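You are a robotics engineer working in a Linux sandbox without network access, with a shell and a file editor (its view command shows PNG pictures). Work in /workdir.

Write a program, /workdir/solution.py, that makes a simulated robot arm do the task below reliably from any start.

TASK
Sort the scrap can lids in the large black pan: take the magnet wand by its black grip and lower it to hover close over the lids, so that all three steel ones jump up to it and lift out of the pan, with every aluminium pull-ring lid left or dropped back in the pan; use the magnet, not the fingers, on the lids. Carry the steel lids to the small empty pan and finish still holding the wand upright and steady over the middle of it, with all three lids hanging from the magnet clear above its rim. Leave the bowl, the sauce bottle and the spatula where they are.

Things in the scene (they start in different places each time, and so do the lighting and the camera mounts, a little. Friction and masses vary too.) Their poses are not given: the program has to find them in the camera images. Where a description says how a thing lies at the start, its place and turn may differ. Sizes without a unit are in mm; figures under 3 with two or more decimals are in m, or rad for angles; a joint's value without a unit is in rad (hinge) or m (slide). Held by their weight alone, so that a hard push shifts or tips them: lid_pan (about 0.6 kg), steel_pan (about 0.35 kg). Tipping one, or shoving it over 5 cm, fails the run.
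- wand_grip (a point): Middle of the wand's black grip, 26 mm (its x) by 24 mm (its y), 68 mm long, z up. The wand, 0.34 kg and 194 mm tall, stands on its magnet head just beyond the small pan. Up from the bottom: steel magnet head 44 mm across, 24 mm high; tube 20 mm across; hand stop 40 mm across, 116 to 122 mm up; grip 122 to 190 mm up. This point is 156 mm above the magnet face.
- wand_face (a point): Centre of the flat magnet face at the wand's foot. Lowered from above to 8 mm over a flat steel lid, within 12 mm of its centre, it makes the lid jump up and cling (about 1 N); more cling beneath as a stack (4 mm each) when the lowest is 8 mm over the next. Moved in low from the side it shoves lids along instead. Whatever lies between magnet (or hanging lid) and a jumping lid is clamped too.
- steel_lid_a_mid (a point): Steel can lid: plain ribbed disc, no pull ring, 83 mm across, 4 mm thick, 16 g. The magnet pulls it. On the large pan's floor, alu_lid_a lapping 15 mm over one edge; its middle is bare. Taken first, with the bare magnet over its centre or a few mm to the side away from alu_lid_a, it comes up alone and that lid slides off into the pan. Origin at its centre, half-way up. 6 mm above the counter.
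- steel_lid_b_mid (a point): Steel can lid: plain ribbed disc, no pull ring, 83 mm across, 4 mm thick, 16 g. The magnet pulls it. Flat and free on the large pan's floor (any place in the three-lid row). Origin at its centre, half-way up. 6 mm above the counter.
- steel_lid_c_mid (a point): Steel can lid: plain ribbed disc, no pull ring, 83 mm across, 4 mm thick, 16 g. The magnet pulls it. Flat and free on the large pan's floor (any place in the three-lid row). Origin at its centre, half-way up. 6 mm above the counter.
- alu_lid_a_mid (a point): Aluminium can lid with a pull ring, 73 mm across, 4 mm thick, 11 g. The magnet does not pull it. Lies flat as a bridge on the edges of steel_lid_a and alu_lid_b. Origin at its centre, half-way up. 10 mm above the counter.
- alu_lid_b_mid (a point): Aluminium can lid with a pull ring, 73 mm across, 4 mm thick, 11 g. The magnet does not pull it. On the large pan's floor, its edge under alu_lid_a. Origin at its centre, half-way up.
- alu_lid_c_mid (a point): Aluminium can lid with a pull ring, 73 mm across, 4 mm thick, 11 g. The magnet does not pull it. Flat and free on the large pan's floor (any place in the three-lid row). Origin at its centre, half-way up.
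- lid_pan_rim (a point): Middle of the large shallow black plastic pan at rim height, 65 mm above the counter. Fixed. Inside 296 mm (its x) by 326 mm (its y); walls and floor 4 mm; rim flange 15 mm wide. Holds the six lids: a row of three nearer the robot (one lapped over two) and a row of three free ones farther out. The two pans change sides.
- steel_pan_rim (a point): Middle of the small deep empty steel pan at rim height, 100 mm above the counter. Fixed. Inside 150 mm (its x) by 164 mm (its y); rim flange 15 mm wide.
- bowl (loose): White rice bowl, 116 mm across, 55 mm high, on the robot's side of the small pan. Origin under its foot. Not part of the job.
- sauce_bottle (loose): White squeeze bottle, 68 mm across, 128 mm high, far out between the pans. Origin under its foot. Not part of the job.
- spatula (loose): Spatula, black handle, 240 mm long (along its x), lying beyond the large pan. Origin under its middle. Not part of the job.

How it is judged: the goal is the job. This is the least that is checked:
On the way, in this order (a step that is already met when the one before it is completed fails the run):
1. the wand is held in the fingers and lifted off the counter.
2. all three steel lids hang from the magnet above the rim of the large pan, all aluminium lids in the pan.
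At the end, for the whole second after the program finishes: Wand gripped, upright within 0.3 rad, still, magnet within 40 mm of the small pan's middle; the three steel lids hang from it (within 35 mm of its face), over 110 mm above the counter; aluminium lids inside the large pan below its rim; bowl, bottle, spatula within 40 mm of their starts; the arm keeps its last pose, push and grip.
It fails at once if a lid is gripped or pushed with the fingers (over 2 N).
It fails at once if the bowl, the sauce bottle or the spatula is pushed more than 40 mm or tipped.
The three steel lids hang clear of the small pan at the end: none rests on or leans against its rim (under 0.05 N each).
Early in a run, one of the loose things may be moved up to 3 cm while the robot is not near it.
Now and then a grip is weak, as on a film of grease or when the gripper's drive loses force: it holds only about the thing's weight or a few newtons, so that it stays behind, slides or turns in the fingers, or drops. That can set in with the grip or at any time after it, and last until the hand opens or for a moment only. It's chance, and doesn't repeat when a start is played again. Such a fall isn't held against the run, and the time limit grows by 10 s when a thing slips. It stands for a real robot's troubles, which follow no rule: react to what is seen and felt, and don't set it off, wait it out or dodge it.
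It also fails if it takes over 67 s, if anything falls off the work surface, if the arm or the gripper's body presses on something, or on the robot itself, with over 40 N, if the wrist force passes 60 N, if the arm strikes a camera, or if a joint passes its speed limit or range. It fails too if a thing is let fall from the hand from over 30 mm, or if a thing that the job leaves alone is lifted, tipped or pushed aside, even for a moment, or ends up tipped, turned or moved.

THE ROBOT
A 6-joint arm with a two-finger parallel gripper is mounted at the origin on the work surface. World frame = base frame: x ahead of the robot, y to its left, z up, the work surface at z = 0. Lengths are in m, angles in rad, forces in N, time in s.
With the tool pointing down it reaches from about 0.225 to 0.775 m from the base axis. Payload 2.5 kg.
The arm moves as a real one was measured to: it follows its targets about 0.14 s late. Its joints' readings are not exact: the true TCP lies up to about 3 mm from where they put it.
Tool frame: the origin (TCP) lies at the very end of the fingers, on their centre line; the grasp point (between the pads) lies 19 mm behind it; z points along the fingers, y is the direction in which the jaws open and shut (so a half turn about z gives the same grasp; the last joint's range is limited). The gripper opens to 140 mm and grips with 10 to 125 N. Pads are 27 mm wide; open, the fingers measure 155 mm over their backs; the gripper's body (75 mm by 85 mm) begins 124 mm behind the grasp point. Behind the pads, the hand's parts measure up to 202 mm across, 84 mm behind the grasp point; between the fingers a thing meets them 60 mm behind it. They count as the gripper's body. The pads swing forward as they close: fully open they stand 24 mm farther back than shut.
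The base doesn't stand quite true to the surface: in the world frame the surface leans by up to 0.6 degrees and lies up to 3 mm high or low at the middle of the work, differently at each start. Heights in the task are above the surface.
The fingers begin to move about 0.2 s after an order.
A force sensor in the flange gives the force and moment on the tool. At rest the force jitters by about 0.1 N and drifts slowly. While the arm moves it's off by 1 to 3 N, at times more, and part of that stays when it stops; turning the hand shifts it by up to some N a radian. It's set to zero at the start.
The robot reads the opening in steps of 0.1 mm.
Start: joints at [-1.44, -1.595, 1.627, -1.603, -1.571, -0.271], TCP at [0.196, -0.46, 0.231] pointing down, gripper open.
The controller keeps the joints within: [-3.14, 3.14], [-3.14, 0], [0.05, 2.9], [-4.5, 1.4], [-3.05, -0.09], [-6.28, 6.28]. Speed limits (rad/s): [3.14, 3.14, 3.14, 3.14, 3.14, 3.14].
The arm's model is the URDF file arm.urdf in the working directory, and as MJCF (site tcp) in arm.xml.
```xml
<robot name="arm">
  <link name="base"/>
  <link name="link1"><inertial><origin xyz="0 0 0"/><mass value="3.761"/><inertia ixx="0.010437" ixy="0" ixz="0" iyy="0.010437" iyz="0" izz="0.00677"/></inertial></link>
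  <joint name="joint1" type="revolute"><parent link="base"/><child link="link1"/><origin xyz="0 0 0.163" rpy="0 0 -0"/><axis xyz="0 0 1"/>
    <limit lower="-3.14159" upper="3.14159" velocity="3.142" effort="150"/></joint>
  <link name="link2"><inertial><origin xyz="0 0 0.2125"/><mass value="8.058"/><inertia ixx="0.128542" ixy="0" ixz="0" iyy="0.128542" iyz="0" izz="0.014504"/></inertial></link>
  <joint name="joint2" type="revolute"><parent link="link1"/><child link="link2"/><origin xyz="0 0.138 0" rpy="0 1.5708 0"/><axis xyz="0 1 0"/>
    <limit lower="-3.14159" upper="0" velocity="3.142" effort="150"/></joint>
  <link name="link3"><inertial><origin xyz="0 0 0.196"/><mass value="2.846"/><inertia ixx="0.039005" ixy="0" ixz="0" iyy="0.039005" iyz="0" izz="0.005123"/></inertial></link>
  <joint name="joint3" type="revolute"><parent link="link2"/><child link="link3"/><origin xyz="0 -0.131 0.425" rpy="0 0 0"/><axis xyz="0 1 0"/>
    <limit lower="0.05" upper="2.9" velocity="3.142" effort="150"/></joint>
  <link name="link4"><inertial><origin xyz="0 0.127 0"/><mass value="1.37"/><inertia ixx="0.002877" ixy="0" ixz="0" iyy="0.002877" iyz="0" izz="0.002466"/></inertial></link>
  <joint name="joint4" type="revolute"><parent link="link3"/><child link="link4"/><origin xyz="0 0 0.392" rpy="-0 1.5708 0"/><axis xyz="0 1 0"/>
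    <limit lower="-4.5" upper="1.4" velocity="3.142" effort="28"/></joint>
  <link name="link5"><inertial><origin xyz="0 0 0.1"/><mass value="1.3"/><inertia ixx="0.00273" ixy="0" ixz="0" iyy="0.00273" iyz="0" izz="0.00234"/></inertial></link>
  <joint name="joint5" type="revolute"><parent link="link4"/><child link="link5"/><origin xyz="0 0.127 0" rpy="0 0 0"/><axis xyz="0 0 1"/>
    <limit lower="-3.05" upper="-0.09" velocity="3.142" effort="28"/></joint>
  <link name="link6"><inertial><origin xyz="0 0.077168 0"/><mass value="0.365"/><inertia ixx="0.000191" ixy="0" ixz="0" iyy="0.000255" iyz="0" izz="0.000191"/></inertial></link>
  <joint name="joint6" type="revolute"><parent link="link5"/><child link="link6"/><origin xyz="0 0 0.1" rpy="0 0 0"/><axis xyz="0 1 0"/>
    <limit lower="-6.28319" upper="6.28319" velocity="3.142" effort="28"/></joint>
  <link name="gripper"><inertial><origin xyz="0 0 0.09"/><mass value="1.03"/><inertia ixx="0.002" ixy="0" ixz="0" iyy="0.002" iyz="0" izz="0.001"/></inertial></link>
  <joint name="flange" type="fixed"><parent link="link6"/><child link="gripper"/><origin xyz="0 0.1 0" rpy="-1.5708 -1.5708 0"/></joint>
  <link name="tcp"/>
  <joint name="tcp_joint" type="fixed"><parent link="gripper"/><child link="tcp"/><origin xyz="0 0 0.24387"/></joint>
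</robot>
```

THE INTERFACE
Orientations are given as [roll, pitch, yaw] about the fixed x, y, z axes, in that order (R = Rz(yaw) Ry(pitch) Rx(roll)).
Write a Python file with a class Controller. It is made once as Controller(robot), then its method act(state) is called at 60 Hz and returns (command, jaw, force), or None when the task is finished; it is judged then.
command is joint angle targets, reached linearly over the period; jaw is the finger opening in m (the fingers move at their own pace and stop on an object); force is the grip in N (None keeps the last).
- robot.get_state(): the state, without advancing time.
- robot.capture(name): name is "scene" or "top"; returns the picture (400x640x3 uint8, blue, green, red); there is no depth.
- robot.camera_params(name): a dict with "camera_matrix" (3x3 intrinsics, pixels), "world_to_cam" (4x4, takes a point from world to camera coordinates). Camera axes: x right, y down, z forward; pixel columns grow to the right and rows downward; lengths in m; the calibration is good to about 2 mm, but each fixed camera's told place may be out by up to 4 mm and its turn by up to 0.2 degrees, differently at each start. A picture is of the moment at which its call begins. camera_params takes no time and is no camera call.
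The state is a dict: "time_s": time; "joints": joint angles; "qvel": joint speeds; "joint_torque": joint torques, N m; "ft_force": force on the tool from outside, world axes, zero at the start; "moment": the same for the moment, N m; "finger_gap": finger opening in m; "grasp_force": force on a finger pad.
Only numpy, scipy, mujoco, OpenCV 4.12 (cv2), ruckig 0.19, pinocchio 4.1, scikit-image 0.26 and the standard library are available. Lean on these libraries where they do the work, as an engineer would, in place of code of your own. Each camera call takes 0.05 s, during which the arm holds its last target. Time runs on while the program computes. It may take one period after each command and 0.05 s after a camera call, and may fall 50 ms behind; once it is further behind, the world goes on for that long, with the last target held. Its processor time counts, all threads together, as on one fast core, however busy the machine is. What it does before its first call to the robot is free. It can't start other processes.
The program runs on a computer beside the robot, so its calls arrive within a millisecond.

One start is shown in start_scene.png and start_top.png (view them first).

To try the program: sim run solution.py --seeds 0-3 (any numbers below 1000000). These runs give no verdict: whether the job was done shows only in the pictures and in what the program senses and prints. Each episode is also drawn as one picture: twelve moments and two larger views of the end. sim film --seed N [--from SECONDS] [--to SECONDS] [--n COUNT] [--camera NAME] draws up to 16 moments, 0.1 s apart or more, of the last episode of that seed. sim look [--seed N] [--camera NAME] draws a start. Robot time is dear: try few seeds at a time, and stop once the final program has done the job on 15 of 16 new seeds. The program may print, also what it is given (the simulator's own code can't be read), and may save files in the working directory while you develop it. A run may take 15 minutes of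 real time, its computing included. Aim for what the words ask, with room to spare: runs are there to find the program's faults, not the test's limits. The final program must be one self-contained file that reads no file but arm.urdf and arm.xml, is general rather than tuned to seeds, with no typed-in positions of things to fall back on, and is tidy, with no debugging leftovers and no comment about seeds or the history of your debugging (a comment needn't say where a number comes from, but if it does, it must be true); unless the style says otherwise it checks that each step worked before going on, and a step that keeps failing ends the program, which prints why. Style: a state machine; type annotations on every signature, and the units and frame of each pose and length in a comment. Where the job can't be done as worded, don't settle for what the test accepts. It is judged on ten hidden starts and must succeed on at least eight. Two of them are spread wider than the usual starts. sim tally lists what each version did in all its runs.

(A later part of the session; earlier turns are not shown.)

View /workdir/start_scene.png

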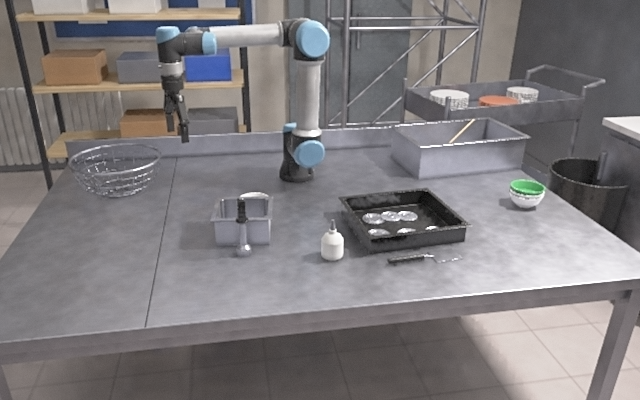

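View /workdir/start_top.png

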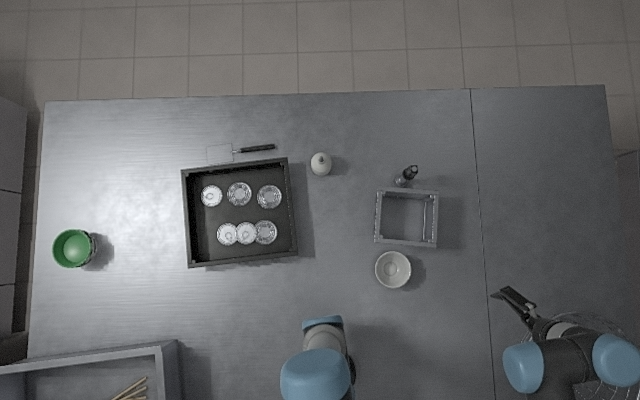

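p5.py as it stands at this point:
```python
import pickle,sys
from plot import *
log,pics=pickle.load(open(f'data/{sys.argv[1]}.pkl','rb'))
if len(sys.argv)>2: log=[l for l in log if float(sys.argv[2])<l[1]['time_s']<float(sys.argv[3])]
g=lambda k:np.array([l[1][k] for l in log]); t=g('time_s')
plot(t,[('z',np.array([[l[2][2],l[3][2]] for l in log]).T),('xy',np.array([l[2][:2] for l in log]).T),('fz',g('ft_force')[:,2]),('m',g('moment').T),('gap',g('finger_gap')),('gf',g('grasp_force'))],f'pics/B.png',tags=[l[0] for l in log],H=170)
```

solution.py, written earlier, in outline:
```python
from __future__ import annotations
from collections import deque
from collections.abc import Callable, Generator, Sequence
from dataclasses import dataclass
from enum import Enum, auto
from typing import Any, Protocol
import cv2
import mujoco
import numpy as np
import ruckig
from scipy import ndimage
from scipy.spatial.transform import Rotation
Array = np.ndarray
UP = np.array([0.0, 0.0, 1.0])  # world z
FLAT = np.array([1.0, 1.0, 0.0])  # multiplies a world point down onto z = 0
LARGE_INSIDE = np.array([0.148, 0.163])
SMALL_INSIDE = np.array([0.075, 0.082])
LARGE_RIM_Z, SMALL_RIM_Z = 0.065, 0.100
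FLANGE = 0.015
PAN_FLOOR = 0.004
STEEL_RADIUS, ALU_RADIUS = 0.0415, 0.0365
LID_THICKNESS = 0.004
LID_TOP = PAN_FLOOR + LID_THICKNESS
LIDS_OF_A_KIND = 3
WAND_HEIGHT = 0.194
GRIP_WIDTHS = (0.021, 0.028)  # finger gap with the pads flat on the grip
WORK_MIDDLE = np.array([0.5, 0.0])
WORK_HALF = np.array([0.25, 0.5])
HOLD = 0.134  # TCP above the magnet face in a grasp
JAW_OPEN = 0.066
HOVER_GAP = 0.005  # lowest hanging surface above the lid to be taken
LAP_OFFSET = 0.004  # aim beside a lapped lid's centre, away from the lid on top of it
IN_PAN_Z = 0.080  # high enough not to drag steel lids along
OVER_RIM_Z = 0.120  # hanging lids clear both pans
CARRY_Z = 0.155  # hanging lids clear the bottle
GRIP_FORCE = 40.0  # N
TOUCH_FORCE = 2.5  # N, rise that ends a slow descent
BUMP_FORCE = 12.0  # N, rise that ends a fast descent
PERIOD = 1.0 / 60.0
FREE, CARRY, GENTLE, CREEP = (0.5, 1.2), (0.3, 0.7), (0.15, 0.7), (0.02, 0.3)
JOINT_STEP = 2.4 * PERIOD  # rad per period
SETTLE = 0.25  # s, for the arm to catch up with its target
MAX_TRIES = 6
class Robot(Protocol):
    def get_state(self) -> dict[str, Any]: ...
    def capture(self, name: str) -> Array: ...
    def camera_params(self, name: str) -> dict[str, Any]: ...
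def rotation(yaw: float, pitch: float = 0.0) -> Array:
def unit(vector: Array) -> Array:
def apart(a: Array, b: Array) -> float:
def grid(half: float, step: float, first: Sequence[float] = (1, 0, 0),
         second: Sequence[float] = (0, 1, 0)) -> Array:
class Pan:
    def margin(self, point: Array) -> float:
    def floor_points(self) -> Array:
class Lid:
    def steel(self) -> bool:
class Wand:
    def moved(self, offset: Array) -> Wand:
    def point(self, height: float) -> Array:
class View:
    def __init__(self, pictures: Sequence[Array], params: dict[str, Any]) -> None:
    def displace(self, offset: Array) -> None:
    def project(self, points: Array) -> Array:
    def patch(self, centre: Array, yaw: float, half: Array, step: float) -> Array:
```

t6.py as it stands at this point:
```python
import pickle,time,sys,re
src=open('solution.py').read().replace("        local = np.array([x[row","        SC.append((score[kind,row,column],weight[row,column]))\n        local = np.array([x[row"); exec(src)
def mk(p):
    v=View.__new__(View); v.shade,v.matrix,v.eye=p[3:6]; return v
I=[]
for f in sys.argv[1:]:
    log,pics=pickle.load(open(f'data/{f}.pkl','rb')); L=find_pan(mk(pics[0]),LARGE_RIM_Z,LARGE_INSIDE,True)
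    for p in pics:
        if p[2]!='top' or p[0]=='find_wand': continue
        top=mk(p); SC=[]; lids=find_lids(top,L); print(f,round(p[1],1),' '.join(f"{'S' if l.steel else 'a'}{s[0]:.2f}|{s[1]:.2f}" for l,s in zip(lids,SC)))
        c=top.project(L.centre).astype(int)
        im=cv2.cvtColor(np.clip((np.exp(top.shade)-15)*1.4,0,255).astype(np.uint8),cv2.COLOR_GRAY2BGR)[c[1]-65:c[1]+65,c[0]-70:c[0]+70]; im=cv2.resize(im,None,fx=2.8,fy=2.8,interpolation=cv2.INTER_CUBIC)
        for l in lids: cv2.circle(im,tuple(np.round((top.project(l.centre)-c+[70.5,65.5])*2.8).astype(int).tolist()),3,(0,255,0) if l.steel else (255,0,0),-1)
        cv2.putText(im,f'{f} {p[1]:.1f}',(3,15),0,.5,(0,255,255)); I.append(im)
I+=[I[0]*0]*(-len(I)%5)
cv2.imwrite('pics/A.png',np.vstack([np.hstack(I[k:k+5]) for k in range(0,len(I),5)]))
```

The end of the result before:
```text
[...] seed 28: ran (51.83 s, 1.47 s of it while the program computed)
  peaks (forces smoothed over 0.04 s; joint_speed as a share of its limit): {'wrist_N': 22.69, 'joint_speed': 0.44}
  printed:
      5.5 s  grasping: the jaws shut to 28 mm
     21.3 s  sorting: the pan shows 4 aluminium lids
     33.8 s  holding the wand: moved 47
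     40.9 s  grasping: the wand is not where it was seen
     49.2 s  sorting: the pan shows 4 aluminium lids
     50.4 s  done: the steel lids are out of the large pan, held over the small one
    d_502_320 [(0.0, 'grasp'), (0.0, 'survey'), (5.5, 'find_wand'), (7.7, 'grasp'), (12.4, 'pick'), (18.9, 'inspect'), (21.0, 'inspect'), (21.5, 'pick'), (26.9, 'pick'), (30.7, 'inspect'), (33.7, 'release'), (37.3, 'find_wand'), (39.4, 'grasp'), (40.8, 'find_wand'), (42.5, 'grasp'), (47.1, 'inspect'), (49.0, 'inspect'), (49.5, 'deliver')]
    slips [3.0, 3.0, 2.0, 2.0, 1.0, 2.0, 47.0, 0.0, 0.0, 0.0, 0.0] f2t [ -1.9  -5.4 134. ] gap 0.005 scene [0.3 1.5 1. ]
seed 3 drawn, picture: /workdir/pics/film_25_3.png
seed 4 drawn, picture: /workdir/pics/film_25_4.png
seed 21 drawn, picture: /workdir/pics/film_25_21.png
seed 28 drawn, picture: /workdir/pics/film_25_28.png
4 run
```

View /workdir/pics/film_25_3.png

View /workdir/pics/film_25_28.png

```bash
cd /workdir; python t6.py d_502_320; python p5.py d_502_320 28 42; cp pics/B.png pics/C.png; python p5.py d_519_239 18 32
cat > p6.py <<'E'
import pickle,sys
from solution import *
def mk(p):
    v=View.__new__(View); v.shade,v.matrix,v.eye=p[3:6]; return v
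arm=Arm(); I=[]
for f,t0,t1 in [a.split(':') for a in sys.argv[1:]]:
    log,pics=pickle.load(open(f'data/{f}.pkl','rb')); c=None
    for p in pics:
        if not float(t0)<p[1]<float(t1): continue
        v=mk(p)
        if p[0]!='find_wand' or c is None: c=arm.forward(p[6])[0]*FLAT+[0,0,.12]
        u=v.project(c).astype(int); g=np.exp(v.shade)-15
        im=cv2.getRectSubPix(g,(130,130),(float(u[0]),float(u[1]))); im=cv2.resize(np.clip(im*1.4,0,255).astype(np.uint8),None,fx=3,fy=3,interpolation=cv2.INTER_CUBIC)
        cv2.putText(im,f'{p[0]} {p[1]:.1f}',(3,15),0,.6,255); I.append(im)
I+=[I[0]*0]*(-len(I)%5)
cv2.imwrite('pics/D.png',np.vstack([np.hstack(I[k:k+5]) for k in range(0,len(I),5)]))
E
python p6.py d_519_239:22:40 d_502_320:33:48
```

View /workdir/pics/D.png

View /workdir/pics/B.png

View /workdir/pics/C.png

View /workdir/pics/A.png

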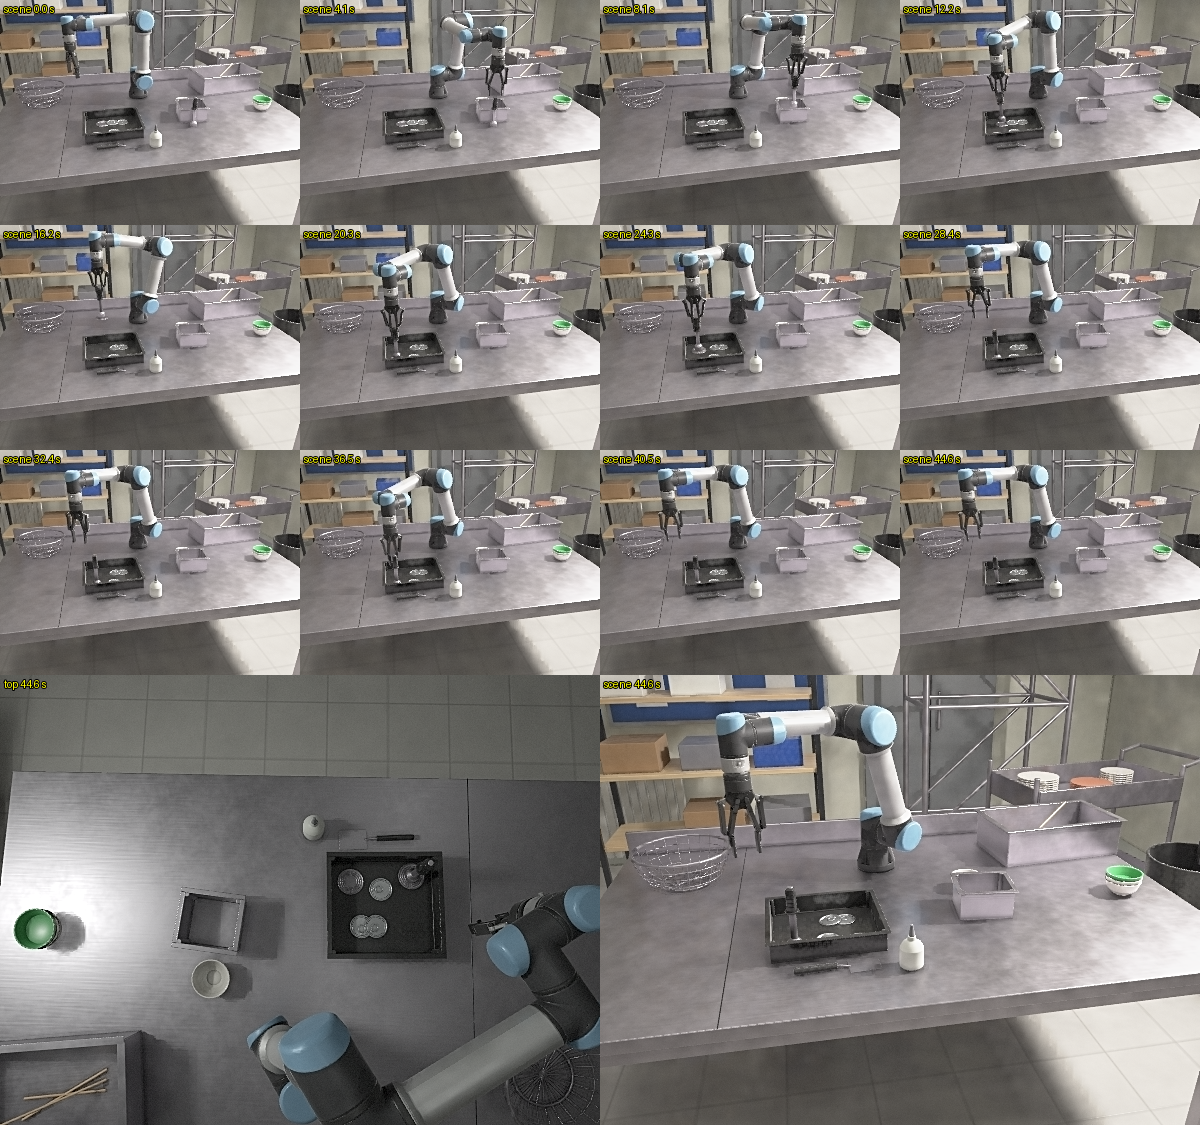

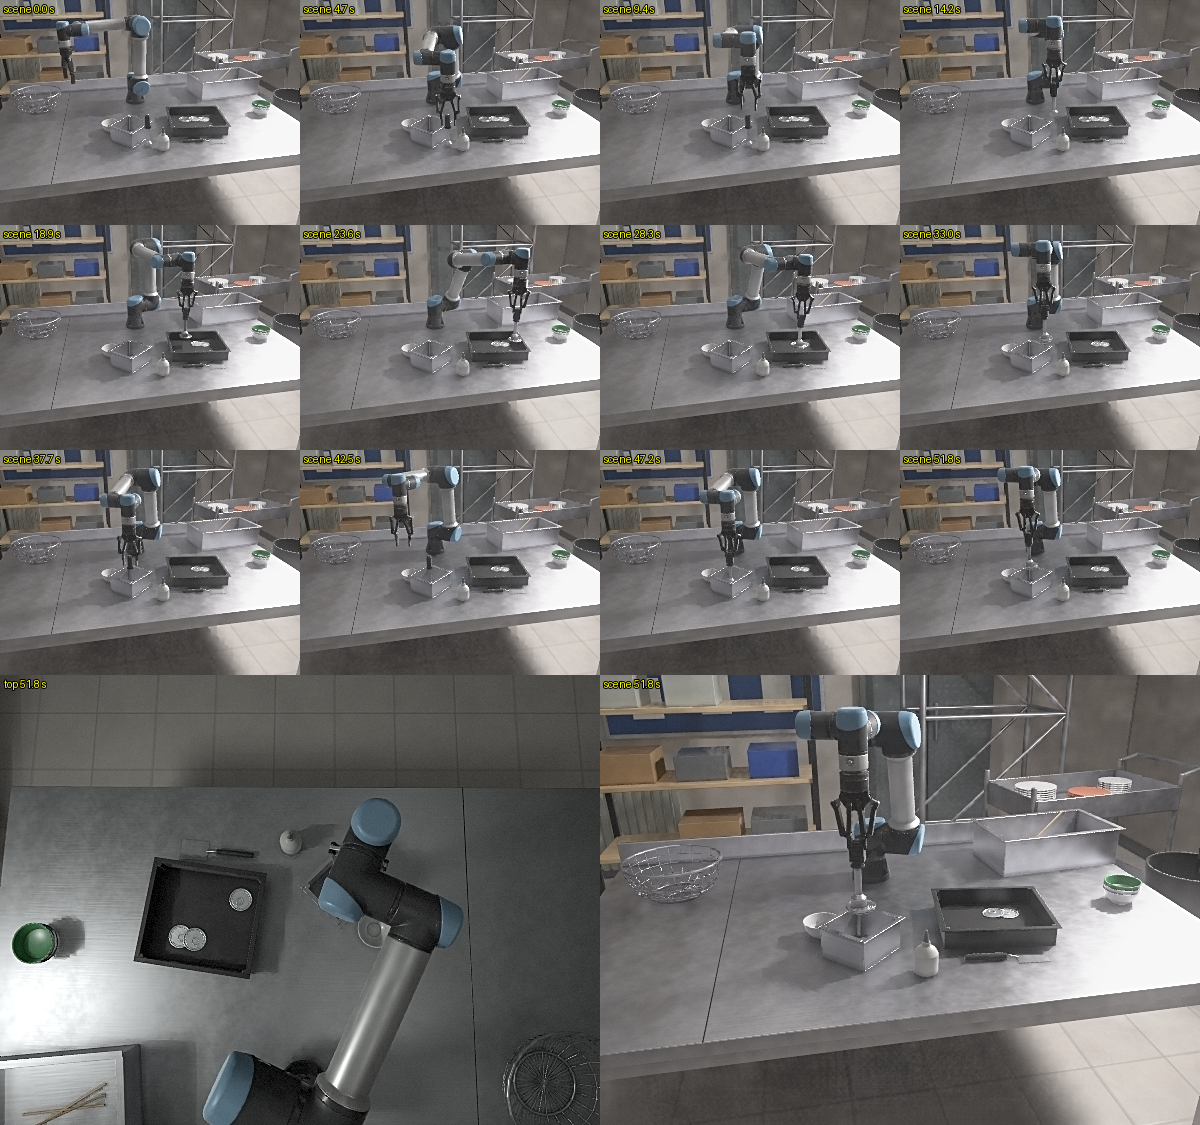

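```text
d_502_320 0.0 a0.88|1.00 S0.88|1.00 S0.87|1.00 S0.71|1.00 a0.69|1.00 a0.49|1.00
d_502_320 21.0 S0.88|1.00 a0.88|1.00 S0.87|1.00 a0.66|1.00 a0.63|1.00 a0.30|0.98
d_502_320 21.5 a0.88|1.00 S0.88|1.00 S0.87|1.00 a0.66|1.00 a0.63|1.00
d_502_320 49.0 a0.88|1.00 a0.66|1.00 a0.63|1.00 a0.32|1.00
d_502_320 49.5 a0.88|1.00 a0.66|1.00 a0.63|1.00
```

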